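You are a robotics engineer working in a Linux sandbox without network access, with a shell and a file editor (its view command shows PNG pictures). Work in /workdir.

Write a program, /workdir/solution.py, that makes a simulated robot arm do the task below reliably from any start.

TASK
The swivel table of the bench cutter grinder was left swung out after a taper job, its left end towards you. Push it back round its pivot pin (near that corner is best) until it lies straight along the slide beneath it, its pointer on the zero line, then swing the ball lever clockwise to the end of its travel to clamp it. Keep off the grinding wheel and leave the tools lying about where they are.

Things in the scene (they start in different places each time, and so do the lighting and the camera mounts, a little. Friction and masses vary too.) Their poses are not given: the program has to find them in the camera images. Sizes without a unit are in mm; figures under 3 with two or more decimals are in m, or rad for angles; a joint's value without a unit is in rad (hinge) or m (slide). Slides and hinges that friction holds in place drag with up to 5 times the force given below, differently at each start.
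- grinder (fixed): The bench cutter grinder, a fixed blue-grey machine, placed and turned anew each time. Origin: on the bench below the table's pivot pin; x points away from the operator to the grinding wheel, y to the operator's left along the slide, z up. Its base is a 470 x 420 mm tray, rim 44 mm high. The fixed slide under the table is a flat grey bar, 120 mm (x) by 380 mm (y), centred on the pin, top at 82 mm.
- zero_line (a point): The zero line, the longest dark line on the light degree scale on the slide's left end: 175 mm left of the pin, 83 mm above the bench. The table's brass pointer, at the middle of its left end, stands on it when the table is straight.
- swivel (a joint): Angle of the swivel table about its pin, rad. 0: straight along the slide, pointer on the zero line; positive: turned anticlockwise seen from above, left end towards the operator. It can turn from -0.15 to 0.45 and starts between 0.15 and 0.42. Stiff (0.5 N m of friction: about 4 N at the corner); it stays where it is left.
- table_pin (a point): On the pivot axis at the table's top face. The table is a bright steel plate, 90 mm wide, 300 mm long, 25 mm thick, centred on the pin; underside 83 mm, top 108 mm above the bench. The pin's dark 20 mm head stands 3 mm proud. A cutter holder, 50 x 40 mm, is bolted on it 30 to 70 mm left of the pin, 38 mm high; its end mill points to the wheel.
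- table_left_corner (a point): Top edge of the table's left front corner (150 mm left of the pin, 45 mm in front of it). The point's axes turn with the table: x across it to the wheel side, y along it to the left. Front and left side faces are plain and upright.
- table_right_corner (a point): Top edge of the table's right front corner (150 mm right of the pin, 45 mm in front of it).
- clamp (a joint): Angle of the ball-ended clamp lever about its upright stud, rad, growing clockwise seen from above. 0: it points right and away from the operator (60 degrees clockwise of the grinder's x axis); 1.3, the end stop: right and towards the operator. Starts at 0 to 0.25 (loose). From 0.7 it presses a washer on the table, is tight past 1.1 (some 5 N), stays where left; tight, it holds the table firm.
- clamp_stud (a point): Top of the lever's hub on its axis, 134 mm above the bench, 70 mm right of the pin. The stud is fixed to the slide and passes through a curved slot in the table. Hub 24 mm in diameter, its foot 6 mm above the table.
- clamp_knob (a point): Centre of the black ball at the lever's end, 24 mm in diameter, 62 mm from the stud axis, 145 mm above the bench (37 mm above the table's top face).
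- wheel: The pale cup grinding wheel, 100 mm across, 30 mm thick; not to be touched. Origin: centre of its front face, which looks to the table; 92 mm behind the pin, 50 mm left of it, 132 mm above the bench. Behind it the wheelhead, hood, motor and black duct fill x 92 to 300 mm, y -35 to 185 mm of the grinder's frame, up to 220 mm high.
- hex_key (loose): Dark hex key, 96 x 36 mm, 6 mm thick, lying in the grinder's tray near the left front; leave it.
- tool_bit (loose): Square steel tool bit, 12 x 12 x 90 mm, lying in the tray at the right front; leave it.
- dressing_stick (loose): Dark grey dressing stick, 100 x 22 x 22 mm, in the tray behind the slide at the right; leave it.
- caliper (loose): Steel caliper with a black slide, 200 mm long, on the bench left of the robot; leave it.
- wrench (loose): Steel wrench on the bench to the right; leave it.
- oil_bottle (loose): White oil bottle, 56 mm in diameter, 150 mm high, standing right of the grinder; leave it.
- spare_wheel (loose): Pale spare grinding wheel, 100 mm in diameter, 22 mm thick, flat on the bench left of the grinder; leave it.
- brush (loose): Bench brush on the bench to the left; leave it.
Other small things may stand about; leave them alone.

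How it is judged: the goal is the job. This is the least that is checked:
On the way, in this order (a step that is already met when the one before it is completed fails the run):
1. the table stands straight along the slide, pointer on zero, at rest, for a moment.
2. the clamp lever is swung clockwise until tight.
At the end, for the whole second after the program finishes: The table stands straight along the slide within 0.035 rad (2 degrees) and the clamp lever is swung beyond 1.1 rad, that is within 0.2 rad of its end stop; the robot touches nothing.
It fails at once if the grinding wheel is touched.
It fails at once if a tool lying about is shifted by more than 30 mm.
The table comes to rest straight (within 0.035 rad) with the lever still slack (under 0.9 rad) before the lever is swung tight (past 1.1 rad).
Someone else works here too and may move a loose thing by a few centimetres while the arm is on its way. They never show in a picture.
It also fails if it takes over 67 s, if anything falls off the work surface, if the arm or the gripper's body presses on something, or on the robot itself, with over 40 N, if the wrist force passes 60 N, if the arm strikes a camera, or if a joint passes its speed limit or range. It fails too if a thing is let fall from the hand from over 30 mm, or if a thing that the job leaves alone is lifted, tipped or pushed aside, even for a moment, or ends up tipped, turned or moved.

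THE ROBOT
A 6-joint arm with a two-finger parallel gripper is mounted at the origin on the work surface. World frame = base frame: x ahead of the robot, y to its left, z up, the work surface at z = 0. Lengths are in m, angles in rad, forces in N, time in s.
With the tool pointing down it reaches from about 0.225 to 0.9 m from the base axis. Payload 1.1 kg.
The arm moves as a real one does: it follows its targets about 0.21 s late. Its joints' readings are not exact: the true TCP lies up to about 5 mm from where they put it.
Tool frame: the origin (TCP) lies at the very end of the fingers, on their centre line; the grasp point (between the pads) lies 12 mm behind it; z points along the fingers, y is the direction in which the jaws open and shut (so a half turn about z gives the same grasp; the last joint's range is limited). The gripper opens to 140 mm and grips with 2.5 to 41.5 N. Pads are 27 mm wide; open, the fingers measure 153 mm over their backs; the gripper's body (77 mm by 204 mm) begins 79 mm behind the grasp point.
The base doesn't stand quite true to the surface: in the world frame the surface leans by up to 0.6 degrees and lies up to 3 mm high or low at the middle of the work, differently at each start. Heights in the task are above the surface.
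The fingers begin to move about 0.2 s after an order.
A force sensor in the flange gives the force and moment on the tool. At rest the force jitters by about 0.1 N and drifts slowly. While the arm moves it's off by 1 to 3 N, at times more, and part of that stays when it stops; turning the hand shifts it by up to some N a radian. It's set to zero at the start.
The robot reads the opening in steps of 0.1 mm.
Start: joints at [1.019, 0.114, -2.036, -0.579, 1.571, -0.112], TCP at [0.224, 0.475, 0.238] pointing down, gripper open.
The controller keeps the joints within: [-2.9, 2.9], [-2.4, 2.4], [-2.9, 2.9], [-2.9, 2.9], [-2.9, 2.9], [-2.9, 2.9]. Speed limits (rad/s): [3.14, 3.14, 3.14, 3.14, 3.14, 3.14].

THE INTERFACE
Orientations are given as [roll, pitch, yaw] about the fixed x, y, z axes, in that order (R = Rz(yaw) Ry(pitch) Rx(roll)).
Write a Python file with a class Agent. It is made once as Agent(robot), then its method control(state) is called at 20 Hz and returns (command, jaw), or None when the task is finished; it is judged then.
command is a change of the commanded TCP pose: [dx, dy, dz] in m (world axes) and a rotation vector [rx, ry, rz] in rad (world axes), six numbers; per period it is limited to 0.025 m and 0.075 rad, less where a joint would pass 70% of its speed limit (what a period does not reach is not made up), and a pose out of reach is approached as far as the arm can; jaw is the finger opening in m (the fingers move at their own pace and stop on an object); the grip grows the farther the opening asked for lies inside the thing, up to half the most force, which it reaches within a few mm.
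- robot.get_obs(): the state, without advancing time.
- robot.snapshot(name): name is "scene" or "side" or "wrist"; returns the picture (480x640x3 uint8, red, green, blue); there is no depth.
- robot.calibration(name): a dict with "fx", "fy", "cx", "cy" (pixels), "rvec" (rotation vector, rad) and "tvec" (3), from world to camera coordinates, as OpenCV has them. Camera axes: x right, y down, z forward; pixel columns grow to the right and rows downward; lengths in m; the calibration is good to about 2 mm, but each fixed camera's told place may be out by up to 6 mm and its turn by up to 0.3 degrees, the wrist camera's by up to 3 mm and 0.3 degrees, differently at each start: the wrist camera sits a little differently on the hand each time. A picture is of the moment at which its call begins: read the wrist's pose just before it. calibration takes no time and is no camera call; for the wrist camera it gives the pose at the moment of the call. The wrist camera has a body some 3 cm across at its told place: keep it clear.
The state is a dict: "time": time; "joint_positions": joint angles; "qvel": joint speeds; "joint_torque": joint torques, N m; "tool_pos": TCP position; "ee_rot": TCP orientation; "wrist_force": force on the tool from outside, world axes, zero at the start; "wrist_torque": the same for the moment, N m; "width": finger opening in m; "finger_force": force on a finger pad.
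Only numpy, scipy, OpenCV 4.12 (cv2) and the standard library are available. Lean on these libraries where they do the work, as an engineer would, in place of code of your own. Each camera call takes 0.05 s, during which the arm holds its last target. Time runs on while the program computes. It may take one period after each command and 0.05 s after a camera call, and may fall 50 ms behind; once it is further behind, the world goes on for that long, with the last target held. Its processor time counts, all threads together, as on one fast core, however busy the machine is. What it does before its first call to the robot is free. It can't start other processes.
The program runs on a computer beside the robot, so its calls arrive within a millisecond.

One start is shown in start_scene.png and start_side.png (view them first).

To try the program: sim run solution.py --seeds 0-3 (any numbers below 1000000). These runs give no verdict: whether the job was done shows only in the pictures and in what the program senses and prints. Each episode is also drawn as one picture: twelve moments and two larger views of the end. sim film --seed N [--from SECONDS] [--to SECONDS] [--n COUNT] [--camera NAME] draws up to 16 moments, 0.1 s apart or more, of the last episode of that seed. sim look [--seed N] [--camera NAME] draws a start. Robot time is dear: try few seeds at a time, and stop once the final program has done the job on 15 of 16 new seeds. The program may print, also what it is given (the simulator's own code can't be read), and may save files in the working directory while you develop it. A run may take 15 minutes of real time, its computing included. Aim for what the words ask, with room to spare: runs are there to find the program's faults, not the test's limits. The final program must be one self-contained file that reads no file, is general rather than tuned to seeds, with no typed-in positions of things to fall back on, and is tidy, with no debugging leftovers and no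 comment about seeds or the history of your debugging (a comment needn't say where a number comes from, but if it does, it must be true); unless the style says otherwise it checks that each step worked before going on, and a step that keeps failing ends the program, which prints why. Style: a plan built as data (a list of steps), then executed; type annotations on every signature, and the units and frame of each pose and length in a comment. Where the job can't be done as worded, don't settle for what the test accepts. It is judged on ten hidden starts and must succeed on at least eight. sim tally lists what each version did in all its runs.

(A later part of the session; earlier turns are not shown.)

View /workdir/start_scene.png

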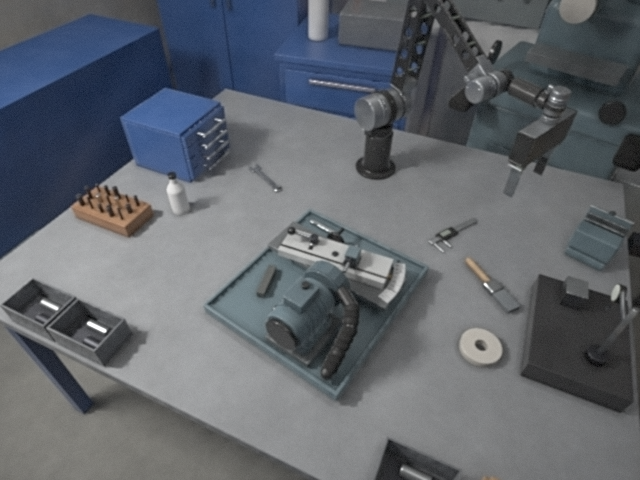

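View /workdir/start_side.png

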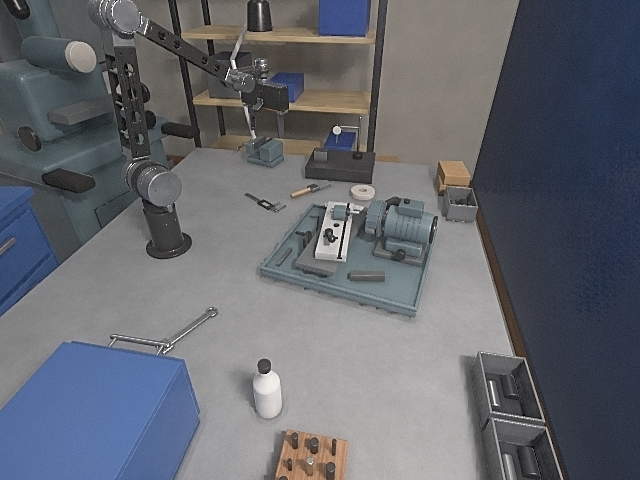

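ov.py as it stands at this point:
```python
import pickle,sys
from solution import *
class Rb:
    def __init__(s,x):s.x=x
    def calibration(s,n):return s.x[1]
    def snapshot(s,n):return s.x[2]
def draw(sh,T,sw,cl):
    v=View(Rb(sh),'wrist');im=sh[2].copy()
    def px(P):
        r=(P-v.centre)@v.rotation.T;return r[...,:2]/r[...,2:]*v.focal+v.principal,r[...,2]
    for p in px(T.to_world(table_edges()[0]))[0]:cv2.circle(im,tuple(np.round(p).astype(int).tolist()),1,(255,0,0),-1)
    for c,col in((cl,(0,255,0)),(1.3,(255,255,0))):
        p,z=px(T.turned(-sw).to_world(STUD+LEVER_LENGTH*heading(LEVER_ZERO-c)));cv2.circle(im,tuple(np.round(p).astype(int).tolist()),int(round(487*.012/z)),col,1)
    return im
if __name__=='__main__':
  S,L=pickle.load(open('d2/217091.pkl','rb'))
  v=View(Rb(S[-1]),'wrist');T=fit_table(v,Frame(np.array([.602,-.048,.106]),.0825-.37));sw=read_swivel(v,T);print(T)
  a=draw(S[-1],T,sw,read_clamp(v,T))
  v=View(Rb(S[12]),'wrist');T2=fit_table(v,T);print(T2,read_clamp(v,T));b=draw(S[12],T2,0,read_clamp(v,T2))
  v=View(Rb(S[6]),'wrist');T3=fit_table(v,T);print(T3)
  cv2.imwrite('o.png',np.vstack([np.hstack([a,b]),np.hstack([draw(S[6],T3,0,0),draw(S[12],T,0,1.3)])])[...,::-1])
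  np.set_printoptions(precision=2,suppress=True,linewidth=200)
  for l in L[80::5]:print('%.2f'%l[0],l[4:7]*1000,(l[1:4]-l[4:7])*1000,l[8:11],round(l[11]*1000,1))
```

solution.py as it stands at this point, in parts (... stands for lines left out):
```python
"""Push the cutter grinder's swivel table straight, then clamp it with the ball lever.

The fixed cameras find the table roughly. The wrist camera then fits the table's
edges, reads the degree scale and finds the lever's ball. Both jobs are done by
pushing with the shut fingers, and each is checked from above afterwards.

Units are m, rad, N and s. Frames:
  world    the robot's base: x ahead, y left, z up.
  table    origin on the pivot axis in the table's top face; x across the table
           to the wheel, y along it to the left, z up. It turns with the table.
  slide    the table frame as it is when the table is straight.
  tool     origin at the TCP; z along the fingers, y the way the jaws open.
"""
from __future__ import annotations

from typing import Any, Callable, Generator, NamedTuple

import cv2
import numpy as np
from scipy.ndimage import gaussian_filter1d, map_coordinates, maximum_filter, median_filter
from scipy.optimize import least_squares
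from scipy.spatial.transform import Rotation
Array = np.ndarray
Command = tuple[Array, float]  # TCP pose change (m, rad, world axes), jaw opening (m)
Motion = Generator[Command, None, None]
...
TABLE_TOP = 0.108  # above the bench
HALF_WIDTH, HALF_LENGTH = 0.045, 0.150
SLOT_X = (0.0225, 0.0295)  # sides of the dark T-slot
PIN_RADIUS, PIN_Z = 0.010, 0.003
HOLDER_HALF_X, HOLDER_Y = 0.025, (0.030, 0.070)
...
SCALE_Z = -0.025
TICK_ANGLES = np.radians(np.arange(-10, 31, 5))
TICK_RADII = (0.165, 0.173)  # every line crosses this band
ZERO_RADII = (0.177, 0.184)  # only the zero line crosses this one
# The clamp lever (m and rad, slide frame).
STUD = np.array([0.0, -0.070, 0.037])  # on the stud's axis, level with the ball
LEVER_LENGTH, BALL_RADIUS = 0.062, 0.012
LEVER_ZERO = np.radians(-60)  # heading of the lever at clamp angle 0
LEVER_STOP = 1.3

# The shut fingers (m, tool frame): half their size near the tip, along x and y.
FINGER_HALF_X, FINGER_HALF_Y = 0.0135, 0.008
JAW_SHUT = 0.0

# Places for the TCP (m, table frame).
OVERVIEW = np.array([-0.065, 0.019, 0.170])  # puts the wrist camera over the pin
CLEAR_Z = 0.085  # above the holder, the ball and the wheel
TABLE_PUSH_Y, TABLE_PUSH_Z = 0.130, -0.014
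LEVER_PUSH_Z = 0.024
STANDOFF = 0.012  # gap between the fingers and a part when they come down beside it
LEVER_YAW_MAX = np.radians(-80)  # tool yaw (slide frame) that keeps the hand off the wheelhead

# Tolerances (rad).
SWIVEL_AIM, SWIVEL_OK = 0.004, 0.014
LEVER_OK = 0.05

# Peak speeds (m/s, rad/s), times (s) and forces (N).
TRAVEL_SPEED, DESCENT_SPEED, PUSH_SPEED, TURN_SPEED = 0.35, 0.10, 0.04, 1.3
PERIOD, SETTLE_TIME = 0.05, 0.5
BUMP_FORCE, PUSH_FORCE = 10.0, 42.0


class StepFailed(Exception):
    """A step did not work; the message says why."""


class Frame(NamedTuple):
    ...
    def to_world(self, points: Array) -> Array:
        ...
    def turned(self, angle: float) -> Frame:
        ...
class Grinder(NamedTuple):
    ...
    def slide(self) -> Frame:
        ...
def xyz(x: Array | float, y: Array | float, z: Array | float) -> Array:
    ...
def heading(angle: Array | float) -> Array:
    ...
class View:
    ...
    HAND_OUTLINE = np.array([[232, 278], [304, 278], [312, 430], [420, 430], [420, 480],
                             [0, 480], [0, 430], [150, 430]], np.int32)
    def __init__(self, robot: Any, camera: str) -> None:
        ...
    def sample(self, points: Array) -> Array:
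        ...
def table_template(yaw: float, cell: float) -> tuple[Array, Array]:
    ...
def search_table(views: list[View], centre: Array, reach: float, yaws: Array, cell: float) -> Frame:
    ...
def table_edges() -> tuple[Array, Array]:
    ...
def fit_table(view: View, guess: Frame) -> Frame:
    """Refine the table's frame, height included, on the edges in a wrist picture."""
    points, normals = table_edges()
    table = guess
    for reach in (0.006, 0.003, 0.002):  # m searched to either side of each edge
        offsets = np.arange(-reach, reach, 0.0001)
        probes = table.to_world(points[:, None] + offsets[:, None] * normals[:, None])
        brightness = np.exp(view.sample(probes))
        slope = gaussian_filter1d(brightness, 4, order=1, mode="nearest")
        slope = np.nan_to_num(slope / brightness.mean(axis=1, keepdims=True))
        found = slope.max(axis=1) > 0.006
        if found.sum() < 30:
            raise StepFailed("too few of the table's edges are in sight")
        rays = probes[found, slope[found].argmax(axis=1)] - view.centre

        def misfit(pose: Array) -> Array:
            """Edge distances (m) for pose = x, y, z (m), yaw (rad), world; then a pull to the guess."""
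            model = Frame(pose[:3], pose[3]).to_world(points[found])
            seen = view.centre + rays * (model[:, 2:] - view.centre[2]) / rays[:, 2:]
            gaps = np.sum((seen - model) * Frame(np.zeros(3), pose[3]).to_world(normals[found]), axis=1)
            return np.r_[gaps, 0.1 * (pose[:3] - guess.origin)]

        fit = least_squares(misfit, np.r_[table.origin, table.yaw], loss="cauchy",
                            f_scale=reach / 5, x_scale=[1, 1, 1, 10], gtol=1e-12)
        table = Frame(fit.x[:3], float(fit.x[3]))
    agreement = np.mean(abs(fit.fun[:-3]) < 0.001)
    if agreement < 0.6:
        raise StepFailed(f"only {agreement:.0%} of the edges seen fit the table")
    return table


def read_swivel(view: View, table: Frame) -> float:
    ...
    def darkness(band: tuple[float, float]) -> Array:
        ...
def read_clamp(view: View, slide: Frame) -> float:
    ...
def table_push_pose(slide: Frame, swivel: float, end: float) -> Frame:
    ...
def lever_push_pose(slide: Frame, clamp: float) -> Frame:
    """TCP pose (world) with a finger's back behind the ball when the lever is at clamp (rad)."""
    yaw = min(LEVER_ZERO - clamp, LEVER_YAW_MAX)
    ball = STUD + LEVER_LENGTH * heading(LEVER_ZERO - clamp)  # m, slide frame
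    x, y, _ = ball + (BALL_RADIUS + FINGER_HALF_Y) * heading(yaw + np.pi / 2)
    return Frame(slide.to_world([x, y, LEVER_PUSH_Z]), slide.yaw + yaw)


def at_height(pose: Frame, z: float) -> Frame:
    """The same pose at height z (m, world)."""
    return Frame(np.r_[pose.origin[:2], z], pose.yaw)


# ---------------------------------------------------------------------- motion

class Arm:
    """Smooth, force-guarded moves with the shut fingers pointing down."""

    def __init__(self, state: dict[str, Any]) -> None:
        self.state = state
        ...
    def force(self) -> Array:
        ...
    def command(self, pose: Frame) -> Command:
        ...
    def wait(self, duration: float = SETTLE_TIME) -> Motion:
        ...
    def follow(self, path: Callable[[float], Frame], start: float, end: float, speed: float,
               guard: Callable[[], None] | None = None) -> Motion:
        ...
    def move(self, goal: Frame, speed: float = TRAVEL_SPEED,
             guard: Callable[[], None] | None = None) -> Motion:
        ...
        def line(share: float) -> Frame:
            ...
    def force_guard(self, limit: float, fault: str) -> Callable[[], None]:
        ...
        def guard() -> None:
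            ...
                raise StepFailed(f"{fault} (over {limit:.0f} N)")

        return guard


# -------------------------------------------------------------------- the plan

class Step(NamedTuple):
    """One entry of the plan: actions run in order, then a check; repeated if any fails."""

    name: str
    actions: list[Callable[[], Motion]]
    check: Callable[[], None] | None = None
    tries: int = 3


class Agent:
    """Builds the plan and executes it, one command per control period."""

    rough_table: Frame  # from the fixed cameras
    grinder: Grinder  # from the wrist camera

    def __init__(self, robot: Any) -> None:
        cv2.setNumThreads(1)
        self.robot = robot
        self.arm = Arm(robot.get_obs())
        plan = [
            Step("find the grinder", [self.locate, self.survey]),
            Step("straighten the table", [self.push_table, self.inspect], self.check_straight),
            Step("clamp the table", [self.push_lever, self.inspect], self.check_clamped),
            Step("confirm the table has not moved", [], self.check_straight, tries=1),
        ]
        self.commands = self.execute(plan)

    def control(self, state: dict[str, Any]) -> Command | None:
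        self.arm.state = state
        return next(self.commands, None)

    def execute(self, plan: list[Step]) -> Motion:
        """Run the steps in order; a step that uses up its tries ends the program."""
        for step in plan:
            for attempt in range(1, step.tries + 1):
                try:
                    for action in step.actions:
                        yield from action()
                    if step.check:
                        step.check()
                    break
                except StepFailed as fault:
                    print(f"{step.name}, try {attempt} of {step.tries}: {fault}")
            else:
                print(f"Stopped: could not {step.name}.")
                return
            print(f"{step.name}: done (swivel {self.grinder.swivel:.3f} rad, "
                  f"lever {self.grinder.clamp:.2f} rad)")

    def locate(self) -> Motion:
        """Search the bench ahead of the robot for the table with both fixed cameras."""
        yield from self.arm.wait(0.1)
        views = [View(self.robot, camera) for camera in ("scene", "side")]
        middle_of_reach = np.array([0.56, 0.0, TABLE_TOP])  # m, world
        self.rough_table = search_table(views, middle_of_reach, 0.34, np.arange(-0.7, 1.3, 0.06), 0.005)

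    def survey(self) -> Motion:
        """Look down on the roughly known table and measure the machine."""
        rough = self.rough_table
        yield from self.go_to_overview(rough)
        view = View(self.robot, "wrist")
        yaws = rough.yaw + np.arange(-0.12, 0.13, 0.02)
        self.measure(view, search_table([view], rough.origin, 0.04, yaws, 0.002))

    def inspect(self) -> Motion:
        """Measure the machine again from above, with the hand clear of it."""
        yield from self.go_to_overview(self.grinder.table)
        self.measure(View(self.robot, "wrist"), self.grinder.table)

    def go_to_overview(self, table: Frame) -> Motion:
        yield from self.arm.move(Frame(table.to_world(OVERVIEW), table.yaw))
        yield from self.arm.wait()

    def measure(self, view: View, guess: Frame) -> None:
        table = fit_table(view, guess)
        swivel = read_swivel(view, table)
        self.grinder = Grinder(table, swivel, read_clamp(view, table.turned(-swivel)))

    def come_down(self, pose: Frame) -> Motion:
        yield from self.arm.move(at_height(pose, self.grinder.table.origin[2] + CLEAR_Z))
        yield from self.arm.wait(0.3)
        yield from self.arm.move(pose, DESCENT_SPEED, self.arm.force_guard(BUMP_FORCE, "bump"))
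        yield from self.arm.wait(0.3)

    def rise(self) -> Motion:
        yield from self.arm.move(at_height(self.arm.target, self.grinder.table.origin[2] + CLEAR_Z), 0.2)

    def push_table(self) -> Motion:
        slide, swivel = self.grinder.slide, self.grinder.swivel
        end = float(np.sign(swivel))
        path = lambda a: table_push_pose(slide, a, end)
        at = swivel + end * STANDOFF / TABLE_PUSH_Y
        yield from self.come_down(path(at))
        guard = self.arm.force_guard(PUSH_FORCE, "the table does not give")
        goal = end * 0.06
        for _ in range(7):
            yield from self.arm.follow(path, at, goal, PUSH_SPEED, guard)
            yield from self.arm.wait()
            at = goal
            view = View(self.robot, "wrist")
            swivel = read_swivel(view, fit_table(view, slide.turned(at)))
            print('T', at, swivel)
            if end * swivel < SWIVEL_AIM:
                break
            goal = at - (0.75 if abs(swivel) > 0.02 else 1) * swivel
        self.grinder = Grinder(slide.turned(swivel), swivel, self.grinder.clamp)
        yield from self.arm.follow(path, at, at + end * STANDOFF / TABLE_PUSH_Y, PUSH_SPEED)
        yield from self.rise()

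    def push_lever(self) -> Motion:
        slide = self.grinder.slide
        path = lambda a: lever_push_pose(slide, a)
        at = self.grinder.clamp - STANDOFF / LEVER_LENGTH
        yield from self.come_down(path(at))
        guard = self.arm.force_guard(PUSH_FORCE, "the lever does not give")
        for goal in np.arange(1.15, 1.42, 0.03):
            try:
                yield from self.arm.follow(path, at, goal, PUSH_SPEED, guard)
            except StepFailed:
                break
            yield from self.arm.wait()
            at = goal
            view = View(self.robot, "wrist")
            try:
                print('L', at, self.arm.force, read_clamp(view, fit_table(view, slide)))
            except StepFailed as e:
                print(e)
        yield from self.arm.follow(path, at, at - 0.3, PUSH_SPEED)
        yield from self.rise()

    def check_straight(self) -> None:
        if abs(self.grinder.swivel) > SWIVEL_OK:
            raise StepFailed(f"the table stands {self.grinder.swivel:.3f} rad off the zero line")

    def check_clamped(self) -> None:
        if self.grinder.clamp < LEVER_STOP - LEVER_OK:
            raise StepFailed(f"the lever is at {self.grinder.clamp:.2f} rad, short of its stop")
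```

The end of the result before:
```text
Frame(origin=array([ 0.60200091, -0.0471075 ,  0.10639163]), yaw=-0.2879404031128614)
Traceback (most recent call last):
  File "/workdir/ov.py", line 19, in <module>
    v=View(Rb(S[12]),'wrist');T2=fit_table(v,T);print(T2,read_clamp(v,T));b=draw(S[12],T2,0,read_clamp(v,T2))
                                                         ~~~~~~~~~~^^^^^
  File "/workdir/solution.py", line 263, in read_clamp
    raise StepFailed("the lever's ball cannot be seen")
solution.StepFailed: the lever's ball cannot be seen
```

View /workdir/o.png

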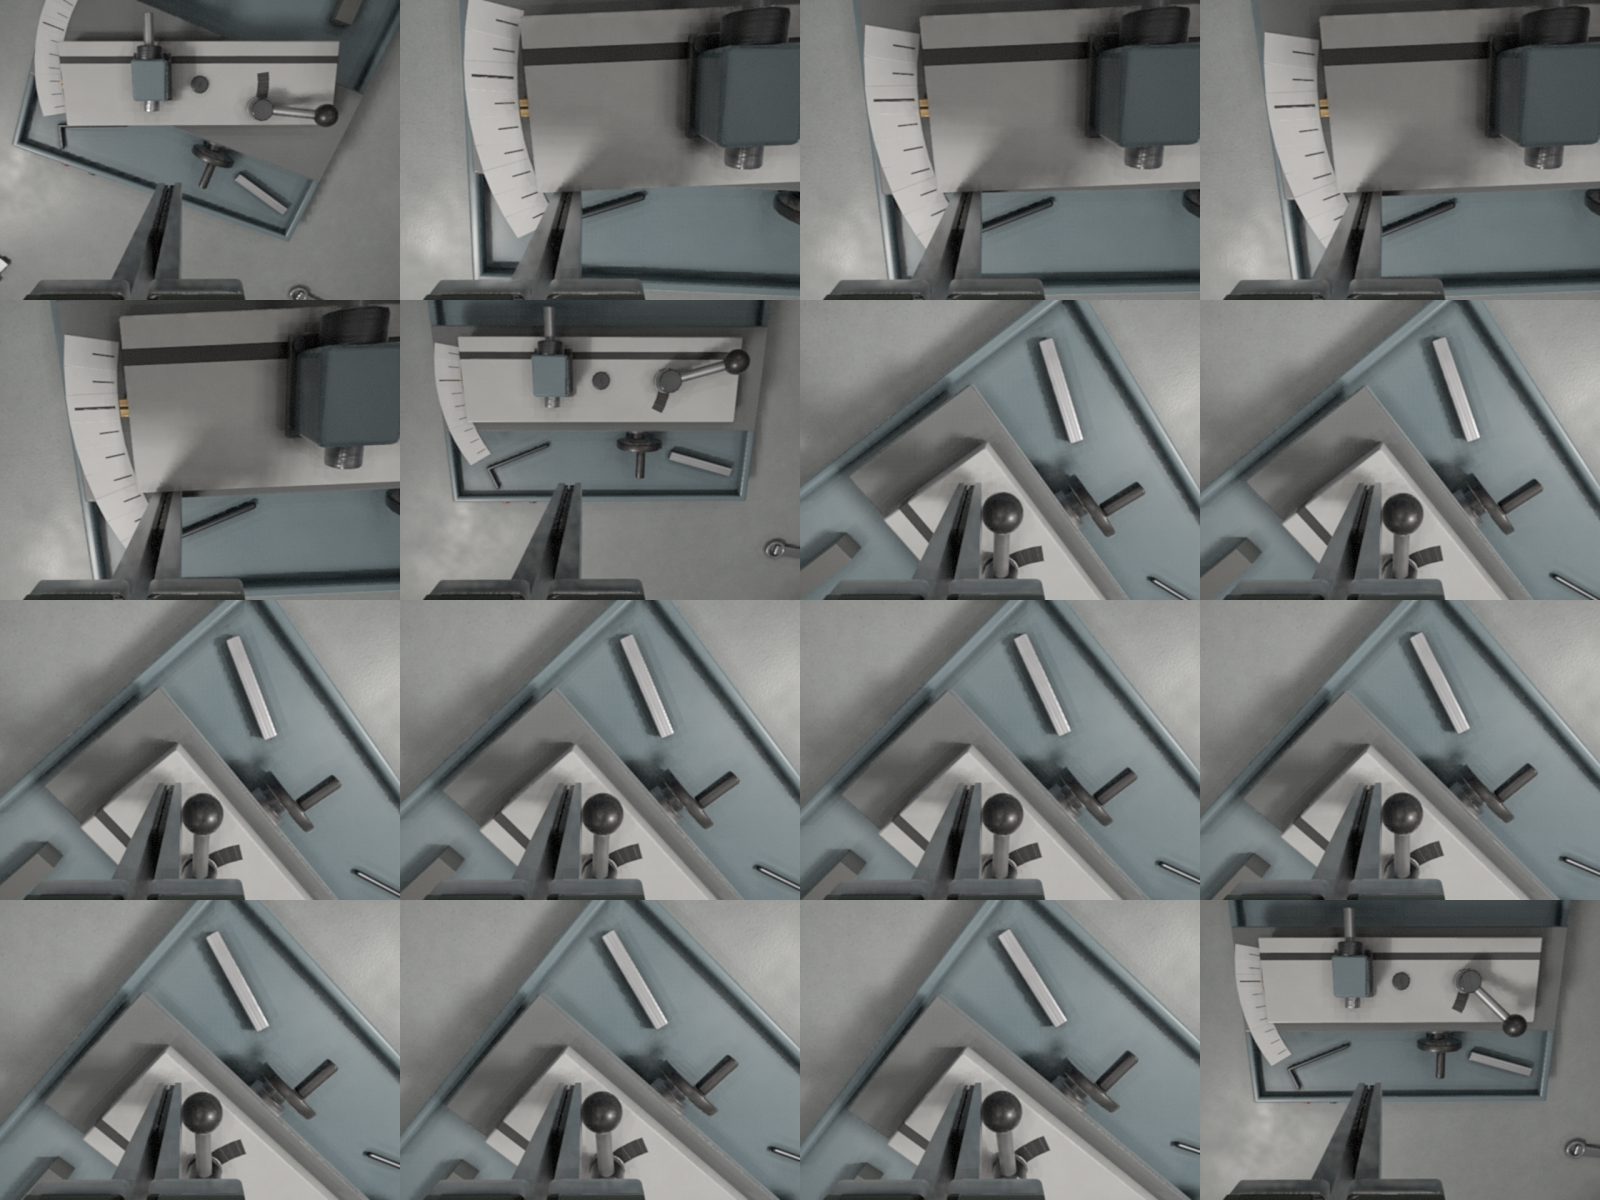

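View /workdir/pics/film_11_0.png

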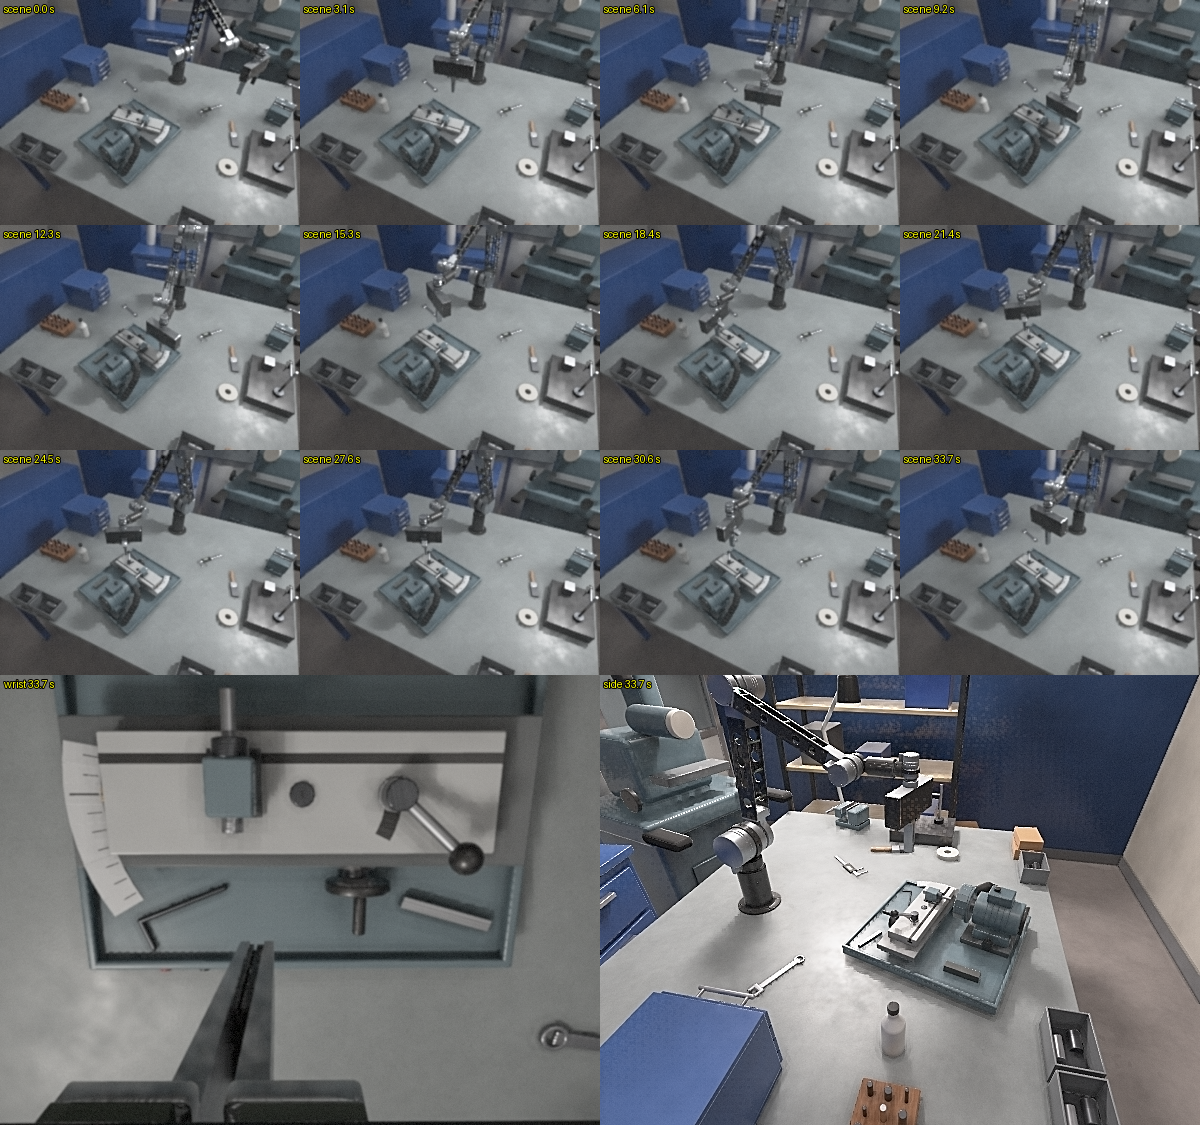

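```bash
cd /workdir; sed -i 's/print(T2,read_clamp(v,T))/print(T2)/' ov.py; python3 ov.py
```

View /workdir/o.png

```text
Frame(origin=array([ 0.60200091, -0.0471075 ,  0.10639163]), yaw=-0.2879404031128614)
Frame(origin=array([ 0.59924855, -0.04457302,  0.11710088]), yaw=-0.2876554417702916)
Frame(origin=array([ 0.60338735, -0.04924189,  0.1077038 ]), yaw=-0.28349445365054965)
4.85 [521.39  69.86 191.44] [ 1.18 -5.07  4.69] [ 6.28 -5.35 -0.77] 0.4
5.10 [521.39  69.86 186.63] [ 0.99 -0.39  6.92] [ 5.86 -5.2  -0.18] 0.4
5.35 [521.39  69.86 170.06] [ 0.76  0.31 16.76] [ 6.21 -4.59  0.76] 0.4
5.60 [521.39  69.86 146.89] [ 0.54  0.58 23.09] [ 5.79 -4.61  0.53] 0.4
5.85 [521.39  69.86 122.61] [ 0.51  0.64 24.59] [ 6.51 -4.86 -0.12] 0.4
6.10 [521.39  69.86 102.74] [ 0.48  0.65 20.81] [ 6.36 -4.11  0.1 ] 0.4
6.35 [521.39  69.86  92.77] [ 0.4   0.65 11.67] [ 6.22 -4.79  0.45] 0.4
6.60 [521.39  69.86  92.44] [0.35 0.65 2.72] [ 6.04 -5.04  0.08] 0.4
6.85 [522.05  70.3   92.44] [-0.08  0.21  1.58] [ 6.17 -4.52  0.11] 0.4
7.10 [525.74  72.7   92.44] [-3.7  -1.53  0.72] [ 5.77 -4.49  0.17] 0.4
7.35 [532.03  76.43  92.44] [-5.62 -2.86  1.04] [ 6.47 -5.52  0.13] 0.4
7.60 [540.15  80.63  92.44] [-7.41 -3.43  1.06] [ 6.59 -5.53 -0.58] 0.4
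7.85 [549.23  84.58  92.44] [-9.36 -3.54  0.84] [ 0.94 -7.52  5.39] 0.4
8.10 [558.24  87.8   92.44] [-9.51 -2.69  0.84] [ 0.73 -6.92  5.27] 0.4
8.35 [566.1   90.06  92.44] [-8.48 -1.58  0.84] [ 0.2  -8.41  5.33] 0.4
8.60 [571.64  91.36  92.44] [-6.29 -0.46  0.82] [ 1.03 -8.29  4.24] 0.4
8.85 [573.74  91.79  92.44] [-2.94  0.54  0.81] [ 0.78 -7.55  4.23] 0.4
9.10 [573.74  91.79  92.44] [-0.78  1.04  0.81] [ 0.62 -8.26  4.22] 0.4
9.35 [573.74  91.79  92.44] [-0.52  1.1   0.81] [ 1.04 -8.31  4.39] 0.4
9.65 [580.12  92.91  92.44] [-6.36  0.13  0.82] [ 0.56 -8.82  4.81] 0.4
9.90 [584.71  93.54  92.44] [-5.05  0.68  0.8 ] [ 0.36 -7.85  4.63] 0.4
10.15 [584.71  93.54  92.44] [-1.03  1.31  0.79] [ 1.57 -7.49  4.26] 0.4
10.40 [584.93  93.56  92.44] [-0.79  1.37  0.8 ] [ 1.37 -8.05  4.21] 0.4
10.70 [587.58  93.85  92.44] [-2.78  1.17  0.8 ] [ 1.6  -8.12  4.65] 0.4
10.95 [587.58  93.85  92.44] [-0.87  1.42  0.8 ] [ 1.33 -7.99  4.04] 0.4
11.20 [587.58  93.85  92.44] [-0.58  1.48  0.78] [ 1.13 -8.05  3.77] 0.4
11.50 [588.5   93.94  92.44] [-1.36  1.4   0.78] [ 0.84 -8.03  3.45] 0.4
11.75 [588.58  93.94  92.44] [-0.72  1.47  0.8 ] [ 1.36 -8.37  3.96] 0.4
12.00 [588.58  93.94  92.44] [-0.56  1.5   0.79] [ 1.51 -8.09  3.84] 0.4
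12.30 [583.97  93.45  92.44] [4.06 1.99 0.79] [ 1.41 -8.12  3.6 ] 0.4
12.55 [575.91  92.21  92.44] [7.97 2.76 0.48] [ 7.24 -8.26  0.29] 0.4
12.80 [575.55  92.14 109.81] [  1.65   1.28 -15.81] [ 7.39 -7.87 -0.75] 0.4
13.05 [575.55  92.14 156.6 ] [ -0.42   0.64 -42.91] [ 7.28 -8.76 -0.65] 0.4
13.30 [575.55  92.14 190.18] [  0.66   0.68 -32.53] [ 7.61 -8.59 -0.85] 0.4
13.55 [567.52  65.3  213.48] [  8.41  26.55 -25.04] [ 7.13 -7.32 -0.5 ] 0.4
13.80 [549.43   4.78 263.16] [ 16.78  55.95 -46.29] [ 6.7  -9.2   0.26] 0.4
14.05 [544.6  -11.4  276.44] [  7.31  19.7  -14.41] [ 6.46 -8.56  0.42] 0.4
14.30 [544.6  -11.4  276.44] [ 1.06  2.62 -1.11] [ 6.93 -8.57 -0.2 ] 0.4
14.60 [545.34 -13.16 275.54] [-0.37  2.9   1.26] [ 7.09 -8.73 -0.37] 0.4
14.85 [552.73 -30.62 266.59] [-6.59 16.67  9.83] [ 6.53 -8.67 -0.4 ] 0.4
15.10 [565.68 -61.25 250.88] [-11.97  29.77  16.47] [ 6.21 -8.93  0.7 ] 0.4
15.35 [581.28 -98.1  231.98] [-14.78  36.8   20.03] [  6.28 -12.79  -0.98] 0.4
15.60 [ 596.57 -134.26  213.44] [-14.79  36.89  19.97] [  5.04 -15.     0.31] 0.4
15.85 [ 608.65 -162.8   198.8 ] [-11.99  29.97  16.29] [  2.56 -15.86  -0.24] 0.4
16.10 [ 614.58 -176.81  191.62] [-6.39 16.08  8.94] [  1.01 -17.14  -0.17] 0.4
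16.35 [ 614.77 -177.26  191.39] [-1.01  2.94  2.07] [ -0.98 -17.67   0.12] 0.4
16.60 [ 614.77 -177.26  187.31] [0.26 1.05 5.57] [ -0.37 -16.91  -0.11] 0.4
16.85 [ 614.77 -177.26  168.05] [ 1.44  0.39 19.89] [ -0.46 -17.17   0.88] 0.4
17.10 [ 614.77 -177.26  144.8 ] [ 0.6   0.61 23.27] [ -0.02 -17.19   0.43] 0.4
17.35 [ 614.77 -177.26  130.88] [ 0.34  0.67 15.04] [ -0.48 -17.58  -0.28] 0.4
17.60 [ 614.77 -177.26  130.39] [0.25 0.69 3.11] [ -0.99 -17.23  -1.21] 0.4
17.85 [ 614.18 -177.38  130.39] [1.14 0.7  1.7 ] [ -1.12 -16.76  -0.52] 0.4
18.10 [ 610.86 -177.94  130.39] [3.42 1.19 0.71] [ -0.53 -17.24   0.2 ] 0.4
18.35 [ 605.07 -178.49  130.39] [5.75 1.19 0.53] [ -0.17 -17.78  -0.28] 0.4
18.60 [ 597.45 -178.38  130.39] [7.7  0.58 1.03] [ -0.56 -17.16  -0.12] 0.4
18.85 [ 588.4  -179.19  130.39] [9.44 0.61 1.24] [  2.68 -20.35  -2.61] 0.4
19.10 [ 578.56 -179.38  130.39] [10.16  0.08  1.37] [  1.27 -20.16  -1.86] 0.4
19.35 [ 568.87 -178.09  130.39] [10.1  -1.    1.37] [ -0.46 -19.96  -2.99] 0.4
19.60 [ 560.16 -175.62  130.39] [ 9.34 -1.82  1.41] [ -0.83 -18.09  -2.25] 0.4
19.85 [ 553.11 -172.6   130.39] [ 7.95 -2.1   1.46] [ -2.37 -18.02  -2.48] 0.4
20.10 [ 548.17 -169.85  130.39] [ 6.11 -1.76  1.57] [ -1.92 -17.07  -2.08] 0.4
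20.35 [ 545.69 -168.25  130.39] [ 3.85 -1.35  1.91] [ -2.58 -16.27  -1.41] 0.4
20.60 [ 545.46 -168.09  130.39] [ 1.6  -0.28  1.93] [ -1.95 -15.81   0.37] 0.4
20.85 [ 545.46 -168.09  130.39] [1.07 0.13 1.85] [ -2.81 -16.28   2.46] 0.4
21.15 [ 544.66 -167.53  130.39] [ 1.5  -0.34  1.58] [ -3.31 -16.8    2.93] 0.4
21.40 [ 543.86 -166.96  130.39] [ 1.09 -0.19  1.22] [ -3.79 -16.8    3.82] 0.4
21.65 [ 543.86 -166.96  130.39] [0.47 0.33 1.21] [ -4.12 -16.93   3.51] 0.4
21.95 [ 543.45 -166.66  130.39] [0.76 0.12 1.13] [ -4.46 -17.52   3.49] 0.4
22.20 [ 542.3  -165.79  130.39] [ 1.27 -0.22  1.05] [ -4.75 -17.65   3.65] 0.4
22.45 [ 542.3  -165.79  130.39] [0.44 0.51 1.06] [ -4.88 -17.51   4.13] 0.4
22.70 [ 542.19 -165.7   130.39] [0.48 0.48 1.06] [ -5.08 -17.73   3.91] 0.4
23.00 [ 540.77 -164.57  130.39] [ 1.55 -0.35  1.07] [ -5.36 -18.52   4.44] 0.4
23.25 [ 540.77 -164.57  130.39] [0.56 0.54 1.08] [ -5.6  -17.82   4.06] 0.4
23.50 [ 540.77 -164.57  130.39] [0.42 0.64 1.06] [ -5.42 -17.69   3.95] 0.4
23.80 [ 539.4  -163.39  130.39] [ 1.63 -0.39  1.08] [ -5.23 -17.79   3.88] 0.4
24.05 [ 539.29 -163.3   130.39] [0.69 0.49 1.09] [ -5.01 -17.37   3.01] 0.4
24.30 [ 539.29 -163.3   130.39] [0.48 0.69 1.09] [ -4.64 -17.76   3.49] 0.4
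24.60 [ 538.21 -162.33  130.39] [ 1.48 -0.22  1.08] [ -4.5  -17.31   3.78] 0.4
24.85 [ 537.84 -161.99  130.39] [ 1.59 -0.51  1.34] [  0.56 -20.78  -1.85] 0.4
25.10 [ 537.84 -161.99  130.39] [ 1.52 -0.52  1.38] [  1.78 -21.58  -2.99] 0.4
25.40 [ 537.13 -161.32  130.39] [ 2.21 -1.19  1.38] [  2.19 -21.72  -3.19] 0.4
25.65 [ 536.43 -160.63  130.39] [ 2.71 -1.85  1.53] [  7.67 -24.52  -8.18] 0.4
25.90 [ 536.43 -160.63  130.39] [ 2.61 -1.86  1.58] [  9.6  -25.42  -9.77] 0.4
26.25 [ 536.07 -160.28  130.39] [ 2.95 -2.22  1.6 ] [ 10.06 -25.67  -9.75] 0.4
26.50 [ 535.06 -159.24  130.39] [ 3.82 -3.23  1.7 ] [ 13.87 -28.21 -14.07] 0.4
26.75 [ 535.06 -159.24  130.39] [ 3.67 -3.25  1.78] [ 17.45 -30.26 -17.96] 0.4
27.00 [ 534.96 -159.13  130.39] [ 3.76 -3.36  1.79] [ 17.57 -30.26 -18.07] 0.4
27.30 [ 533.73 -157.8   130.39] [ 4.89 -4.68  1.85] [ 21.18 -31.89 -21.62] 0.4
27.55 [ 533.73 -157.8   130.39] [ 4.71 -4.69  1.96] [ 25.31 -34.   -25.24] 0.4
27.80 [ 533.73 -157.8   130.39] [ 4.68 -4.7   1.97] [ 25.69 -34.32 -25.65] 0.4
28.10 [ 533.9  -157.99  130.39] [ 4.47 -4.51  2.01] [ 27.53 -35.15 -27.  ] 0.4
28.35 [ 538.59 -162.68  130.39] [-0.22  0.12  2.09] [ 24.22 -33.64 -25.35] 0.4
28.60 [ 545.86 -168.36  130.39] [-6.31  5.74  1.29] [ -5.44 -18.67   2.53] 0.4
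28.85 [ 548.75 -170.2   132.1 ] [-5.85  6.27 -3.38] [ -7.54 -15.64  -0.48] 0.4
29.10 [ 548.75 -170.2   169.92] [ -2.28   3.37 -35.51] [ -6.39 -15.92  -0.83] 0.4
29.35 [ 548.74 -170.01  191.49] [  0.07   1.42 -21.37] [ -6.98 -15.65   0.9 ] 0.4
29.60 [ 548.6  -163.85  194.77] [ 0.28 -4.9  -4.72] [ -7.23 -15.76  -1.12] 0.4
29.85 [ 548.29 -150.41  201.92] [  0.03 -12.57  -6.83] [ -5.61 -16.1   -0.96] 0.4
30.10 [ 547.86 -131.6   211.93] [  0.88 -18.36  -8.84] [ -5.4  -17.72   0.37] 0.4
30.35 [ 547.35 -109.34  223.78] [  1.32 -22.11 -10.42] [ -1.92 -17.47  -1.59] 0.4
30.60 [546.81 -85.55 236.44] [  0.54 -23.53 -12.28] [  0.49 -17.75  -0.32] 0.4
30.85 [546.27 -62.14 248.89] [  0.49 -23.35 -12.29] [  2.62 -15.84  -0.46] 0.4
31.10 [545.79 -41.03 260.13] [  0.49 -21.28 -11.16] [  4.78 -14.94   0.39] 0.4
31.35 [545.4  -24.14 269.12] [  0.42 -17.28  -9.01] [  6.27 -12.74  -0.08] 0.4
31.60 [545.16 -13.38 274.84] [  0.27 -11.36  -5.84] [  6.58 -11.17  -0.12] 0.4
31.85 [545.09 -10.47 276.39] [ 0.1  -3.7  -1.75] [ 7.3  -8.84 -0.21] 0.4
32.10 [545.09 -10.47 276.39] [ 0.22 -0.14  0.42] [ 7.02 -9.02 -0.36] 0.4
32.35 [545.09 -10.47 276.39] [0.33 0.47 0.9 ] [ 6.57 -8.88 -0.31] 0.4
```

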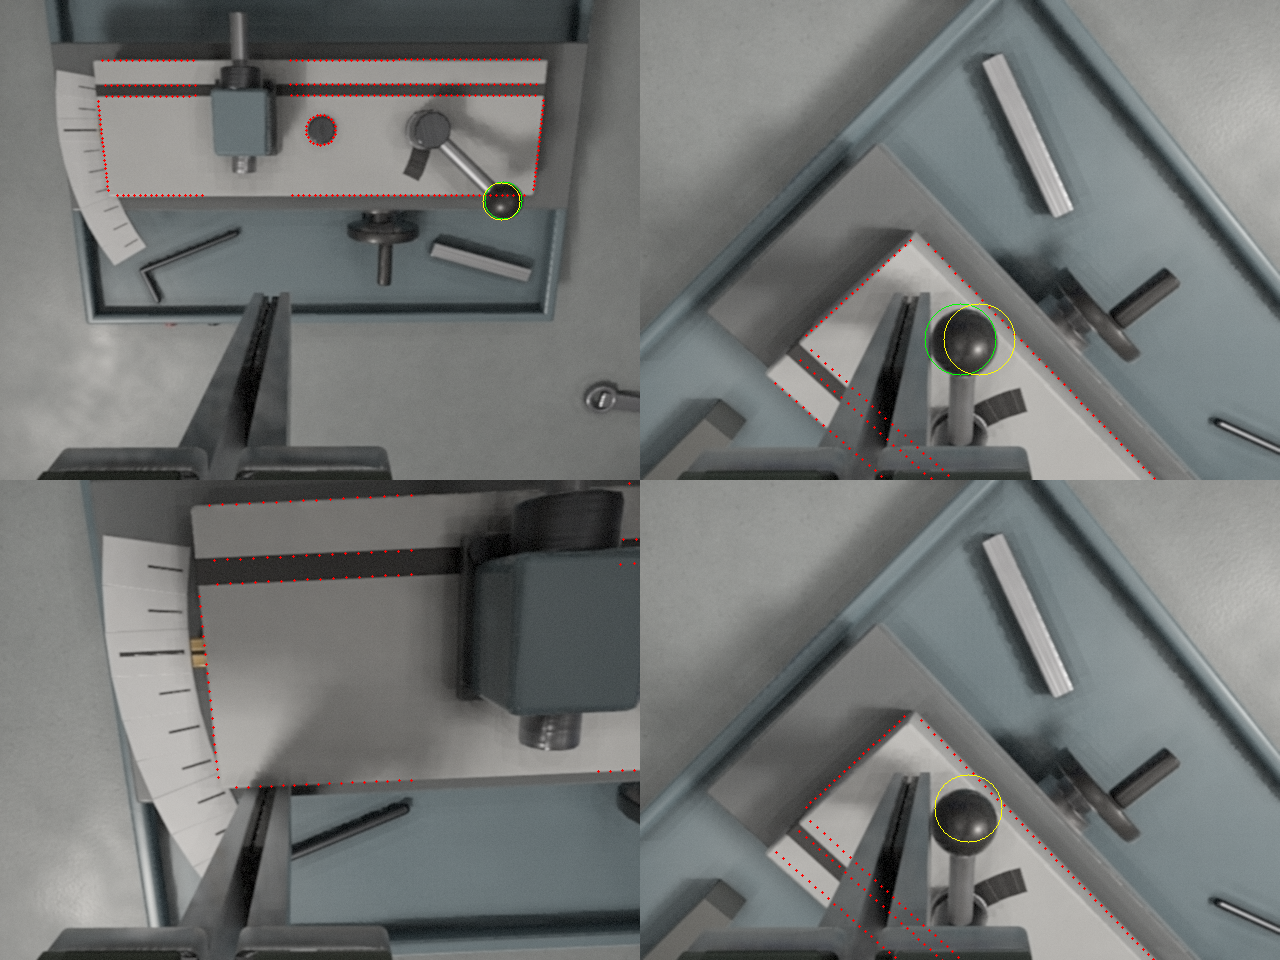

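```bash
cd /workdir; cat > ed.py <<'E'
s=open('solution.py').read()
def rep(a,b):
    global s
    assert s.count(a)==1,a
    s=s.replace(a,b)
rep("""pushing with the shut fingers, and each is checked from above afterwards.""",
"""pushing with the shut fingers: the table while watching the scale, the lever until
its end stop is felt. Each is checked from above afterwards.""")
rep("0.0135, 0.008","0.009, 0.010")
rep("STANDOFF = 0.012","STANDOFF = 0.015")
rep("(0.006, 0.003, 0.002)","(0.010, 0.004, 0.002)")
rep("""# Tolerances (rad).
SWIVEL_AIM, SWIVEL_OK = 0.004, 0.014
LEVER_OK = 0.05
""","""# Angles (rad).
SWIVEL_NEAR, LEVER_NEAR = 0.07, 0.17  # the long pushes end this far short of their goals
SWIVEL_AIM = 0.004  # nudging ends this close to the zero line
SWIVEL_OK, LEVER_OK = 0.012, 0.04  # what the checks from above accept
""")
rep("""0.35, 0.10, 0.04, 1.3
PERIOD, SETTLE_TIME = 0.05, 0.5
BUMP_FORCE, PUSH_FORCE = 10.0, 42.0
""","""0.35, 0.07, 0.03, 1.3
CREEP_SPEED = 0.003
PERIOD, SETTLE_TIME = 0.05, 0.5
BUMP_FORCE, PUSH_FORCE = 8.0, 45.0  # most allowed when coming down, and when pushing
STOP_RISE, STOP_RISE_PER_RETRY = 5.0, 10.0  # rise in force that marks the lever's end stop
STOP_STIFFNESS = 2200.0  # N/m; a gentler rise is only the washer tightening
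""")
s=s[:s.index("class Step(NamedTuple)")]+'''class Step(NamedTuple):
    """One entry of the plan. It is repeated until it works or its tries are used up."""

    name: str
    actions: list[Callable[[], Motion]]  # run in order until one fails
    wind_up: list[Callable[[], Motion]]  # run afterwards, whether or not one failed
    checks: list[Callable[[], None]]  # raise StepFailed if the result is not right
    tries: int = 3


class Agent:
    """Builds the plan and executes it, one command per control period."""

    rough_table: Frame  # from the fixed cameras
    grinder: Grinder  # from the wrist camera

    def __init__(self, robot: Any) -> None:
        cv2.setNumThreads(1)
        self.robot = robot
        self.arm = Arm(robot.get_obs())
        self.back_off = np.zeros(3)  # move that frees the fingers (m, frame of the arm's target)
        self.stop_rise = STOP_RISE  # N
        leave_and_look = [self.withdraw, self.inspect]
        plan = [
            Step("find the grinder", [self.locate, self.survey], [], []),
            Step("straighten the table", [self.push_table], leave_and_look, [self.check_straight]),
            Step("clamp the table", [self.push_lever], leave_and_look, [self.check_clamped]),
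            Step("confirm the table is still straight", [], [], [self.check_straight], tries=1),
        ]
        self.commands = self.execute(plan)

    def control(self, state: dict[str, Any]) -> Command | None:
        self.arm.state = state
        return next(self.commands, None)

    def execute(self, plan: list[Step]) -> Motion:
        """Run the steps in order; a step that uses up its tries ends the program."""
        for step in plan:
            for number in range(1, step.tries + 1):
                try:
                    yield from self.attempt(step)
                    break
                except StepFailed as fault:
                    print(f"{step.name}, try {number} of {step.tries}: {fault}")
            else:
                print(f"Stopped: could not {step.name}.")
                return
            print(f"{step.name}: done (swivel {self.grinder.swivel:.3f} rad, "
                  f"lever {self.grinder.clamp:.2f} rad)")

    @staticmethod
    def attempt(step: Step) -> Motion:
        """One try at a step. Where it has checks, they decide whether it worked."""
        try:
            for action in step.actions:
                yield from action()
        except StepFailed as fault:
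            if not step.checks:
                raise
            print(f"{step.name}, broken off: {fault}")
        for action in step.wind_up:
            yield from action()
        for check in step.checks:
            check()

    # Looking.

    def locate(self) -> Motion:
        """Search the bench ahead of the robot for the table with both fixed cameras."""
        yield from self.arm.wait(0.1)
        views = [View(self.robot, camera) for camera in ("scene", "side")]
        near, far = ARM_REACH
        middle = np.array([(near + far) / 2, 0.0, TABLE_TOP])  # m, world
        yaws = np.arange(-0.7, 1.3, 0.06)  # rad, world: the machine faces the robot
        self.rough_table = search_table(views, middle, (far - near) / 2, yaws, 0.005)

    def survey(self) -> Motion:
        """Measure the machine for the first time, from above the roughly known table."""
        yield from self.measure(self.rough_table, np.arange(-0.16, 0.17, 0.02), 0.06)

    def inspect(self) -> Motion:
        """Measure the machine again, wherever in its travel the table now stands."""
        yield from self.measure(self.grinder.slide, np.arange(-0.15, 0.46, 0.03), 0.012)

    def measure(self, frame: Frame, turns: Array, reach: float) -> Motion:
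        """Look down on frame (world); the table lies within reach (m) and turns (rad) of it."""
        yield from self.arm.move(Frame(frame.to_world(OVERVIEW), frame.yaw))
        yield from self.arm.wait()
        view = View(self.robot, "wrist")
        table = fit_table(view, search_table([view], frame.origin, reach, frame.yaw + turns, 0.002))
        swivel = read_swivel(view, table)
        self.grinder = Grinder(table, swivel, read_clamp(view, table.turned(-swivel)))

    # Pushing.

    def above(self, pose: Frame) -> Frame:
        """The TCP pose (world) raised clear of the table and all that is on it."""
        return Frame(np.r_[pose.origin[:2], self.grinder.table.origin[2] + CLEAR_Z], pose.yaw)

    def come_down(self, pose: Frame) -> Motion:
        """Reach the TCP pose (world) from straight above, touching nothing."""
        yield from self.arm.move(self.above(pose))
        yield from self.arm.wait()
        guard = self.arm.force_guard(BUMP_FORCE, "the fingers met something on the way down")
        yield from self.arm.move(pose, DESCENT_SPEED, guard)
        yield from self.arm.wait(0.3)
        guard()
        if np.linalg.norm(self.arm.state["tool_pos"] - pose.origin) > STANDOFF / 2:
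            raise StepFailed("the arm did not reach the start of the push")

    def withdraw(self) -> Motion:
        """Back away from whatever was pushed, then rise."""
        free = Frame(self.arm.target.to_world(self.back_off), self.arm.target.yaw)
        self.back_off = np.zeros(3)
        yield from self.arm.move(free, DESCENT_SPEED)
        yield from self.arm.wait(0.2)
        yield from self.arm.move(self.above(free), TRAVEL_SPEED / 2)

    def push_table(self) -> Motion:
        """Push the table nearly straight, then nudge it to zero, reading the scale each time."""
        slide, swivel = self.grinder.slide, self.grinder.swivel
        end = 1.0 if swivel > 0 else -1.0
        path = partial(table_push_pose, slide, end=end)
        at = swivel + end * STANDOFF / TABLE_PUSH_Y  # rad of swivel: where the fingers are
        yield from self.come_down(path(at))
        self.back_off = np.array([-STANDOFF, 0.0, 0.0])
        guard = self.arm.force_guard(PUSH_FORCE, "the table does not give")
        goal = end * SWIVEL_NEAR
        for _ in range(8):
            yield from self.arm.follow(path, at, goal, PUSH_SPEED, guard)
            yield from self.arm.wait()
            at = goal
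            view = View(self.robot, "wrist")
            expected = end * min(end * at, end * swivel)  # unmoved until the fingers get to it
            swivel = read_swivel(view, fit_table(view, slide.turned(expected)))
            if end * swivel < SWIVEL_AIM:
                return
            goal = at - swivel * (0.75 if abs(swivel) > 0.02 else 1.0)

    def push_lever(self) -> Motion:
        """Push the ball along its arc to near the end of its travel, then on to the stop."""
        path = partial(lever_push_pose, self.grinder.slide)
        start = self.grinder.clamp - STANDOFF / LEVER_LENGTH  # rad of the lever
        near = max(start, LEVER_STOP - LEVER_NEAR)
        yield from self.come_down(path(start))
        self.back_off = np.array([0.0, STANDOFF, 0.0])
        guard = self.arm.force_guard(PUSH_FORCE, "the lever does not give")
        yield from self.arm.follow(path, start, near, PUSH_SPEED, guard)
        yield from self.arm.wait(0.3)
        yield from self.creep_to_stop(path, near, guard)

    def creep_to_stop(self, path: Callable[[float], Frame], start: float,
                      guard: Callable[[], None]) -> Motion:
        """Creep along path from the lever angle start (rad) until the force rises steeply."""
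        rise = self.stop_rise
        # A further try starts on a tight lever, whose first resistance feels like the stop.
        self.stop_rise += STOP_RISE_PER_RETRY
        stride = CREEP_SPEED * PERIOD  # m
        resistances: deque[float] = deque(maxlen=round(rise / STOP_STIFFNESS / stride))  # N
        for clamp in np.arange(start, LEVER_STOP + LEVER_NEAR, stride / LEVER_LENGTH):
            guard()
            resistances.append(self.arm.force @ heading(self.arm.target.yaw + np.pi / 2))
            if resistances[-1] - resistances[0] > rise:
                return
            yield self.arm.command(path(clamp))
        raise StepFailed("the end stop was not felt")

    # Checking.

    def check_straight(self) -> None:
        if abs(self.grinder.swivel) > SWIVEL_OK:
            raise StepFailed(f"the table stands {self.grinder.swivel:.3f} rad off the zero line")

    def check_clamped(self) -> None:
        if self.grinder.clamp < LEVER_STOP - LEVER_OK:
            raise StepFailed(f"the lever is at {self.grinder.clamp:.2f} rad, short of its stop")
'''
a=s.index("def at_height");b=s.index("# ---------------------------------------------------------------------- motion")
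s=s[:a]+s[b:]
rep("from typing import","from collections import deque\nfrom functools import partial\nfrom typing import")
rep("JAW_SHUT = 0.0\n","JAW_SHUT = 0.0  # m of opening\nARM_REACH = (0.225, 0.9)  # m from the base axis, tool pointing down\n")
open('solution.py','w').write(s)
E
python3 ed.py; cat solution.py tail.py > dbg.py; rm d2/*; sim run dbg.py --seeds 2-5
cat > fl.py <<'E'
import pickle,glob,numpy as np,cv2
rows=[]
for f in sorted(glob.glob('d2/*')):
    S,L=pickle.load(open(f,'rb'));im=np.full((240,1400,3),255,np.uint8)
    y=L[:,7];F=L[:,8:11];fx=F[:,0]*np.cos(y)+F[:,1]*np.sin(y);fy=-F[:,0]*np.sin(y)+F[:,1]*np.cos(y)
    for g in range(-30,40,10):cv2.line(im,(0,120-3*g),(1400,120-3*g),(200,200,200) if g else (0,0,0))
    for v,c in((fx,(0,0,255)),(fy,(0,150,0)),(F[:,2],(255,0,0))):cv2.polylines(im,[np.c_[L[:,0]*1400/L[-1,0],120-3*v].astype(np.int32)],False,c)
    cv2.putText(im,f,(5,15),0,.5,(0,0,0));rows.append(im)
cv2.imwrite('o.png',np.vstack(rows))
E
python3 fl.py
```

View /workdir/o.png

```text
seed 2: ran (34.1 s, 0.85 s of it while the program computed)
  peaks (forces smoothed over 0.04 s; joint_speed as a share of its limit): {'wrist_N': 11.71, 'joint_speed': 0.36}
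  printed:
    find the grinder: done (swivel 0.311 rad, lever 0.19 rad)
    straighten the table: done (swivel -0.000 rad, lever 0.17 rad)
    clamp the table: done (swivel -0.001 rad, lever 1.29 rad)
    confirm the table is still straight: done (swivel -0.001 rad, lever 1.29 rad)
    id 237037
seed 3: ran (32.82 s, 0.82 s of it while the program computed)
  peaks (forces smoothed over 0.04 s; joint_speed as a share of its limit): {'wrist_N': 11.33, 'joint_speed': 0.37}
  printed:
    find the grinder: done (swivel 0.175 rad, lever 0.12 rad)
    straighten the table: done (swivel 0.000 rad, lever 0.11 rad)
    clamp the table: done (swivel -0.001 rad, lever 1.30 rad)
    confirm the table is still straight: done (swivel -0.001 rad, lever 1.30 rad)
    id 234635
seed 4: ran (34.03 s, 0.82 s of it while the program computed)
  peaks (forces smoothed over 0.04 s; joint_speed as a share of its limit): {'wrist_N': 10.41, 'joint_speed': 0.36}
  printed:
    find the grinder: done (swivel 0.313 rad, lever 0.09 rad)
    straighten the table: done (swivel -0.000 rad, lever 0.08 rad)
    clamp the table: done (swivel 0.001 rad, lever 1.29 rad)
    confirm the table is still straight: done (swivel 0.001 rad, lever 1.29 rad)
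    id 191718
seed 5: ran (33.81 s, 0.81 s of it while the program computed)
  peaks (forces smoothed over 0.04 s; joint_speed as a share of its limit): {'wrist_N': 11.16, 'joint_speed': 0.37}
  printed:
    find the grinder: done (swivel 0.164 rad, lever 0.09 rad)
    straighten the table: done (swivel -0.000 rad, lever 0.09 rad)
    clamp the table: done (swivel -0.000 rad, lever 1.29 rad)
    confirm the table is still straight: done (swivel -0.000 rad, lever 1.29 rad)
    id 243275
seed 2 drawn, picture: /workdir/pics/film_15_2.png
seed 3 drawn, picture: /workdir/pics/film_15_3.png
seed 4 drawn, picture: /workdir/pics/film_15_4.png
seed 5 drawn, picture: /workdir/pics/film_15_5.png
4 run
```

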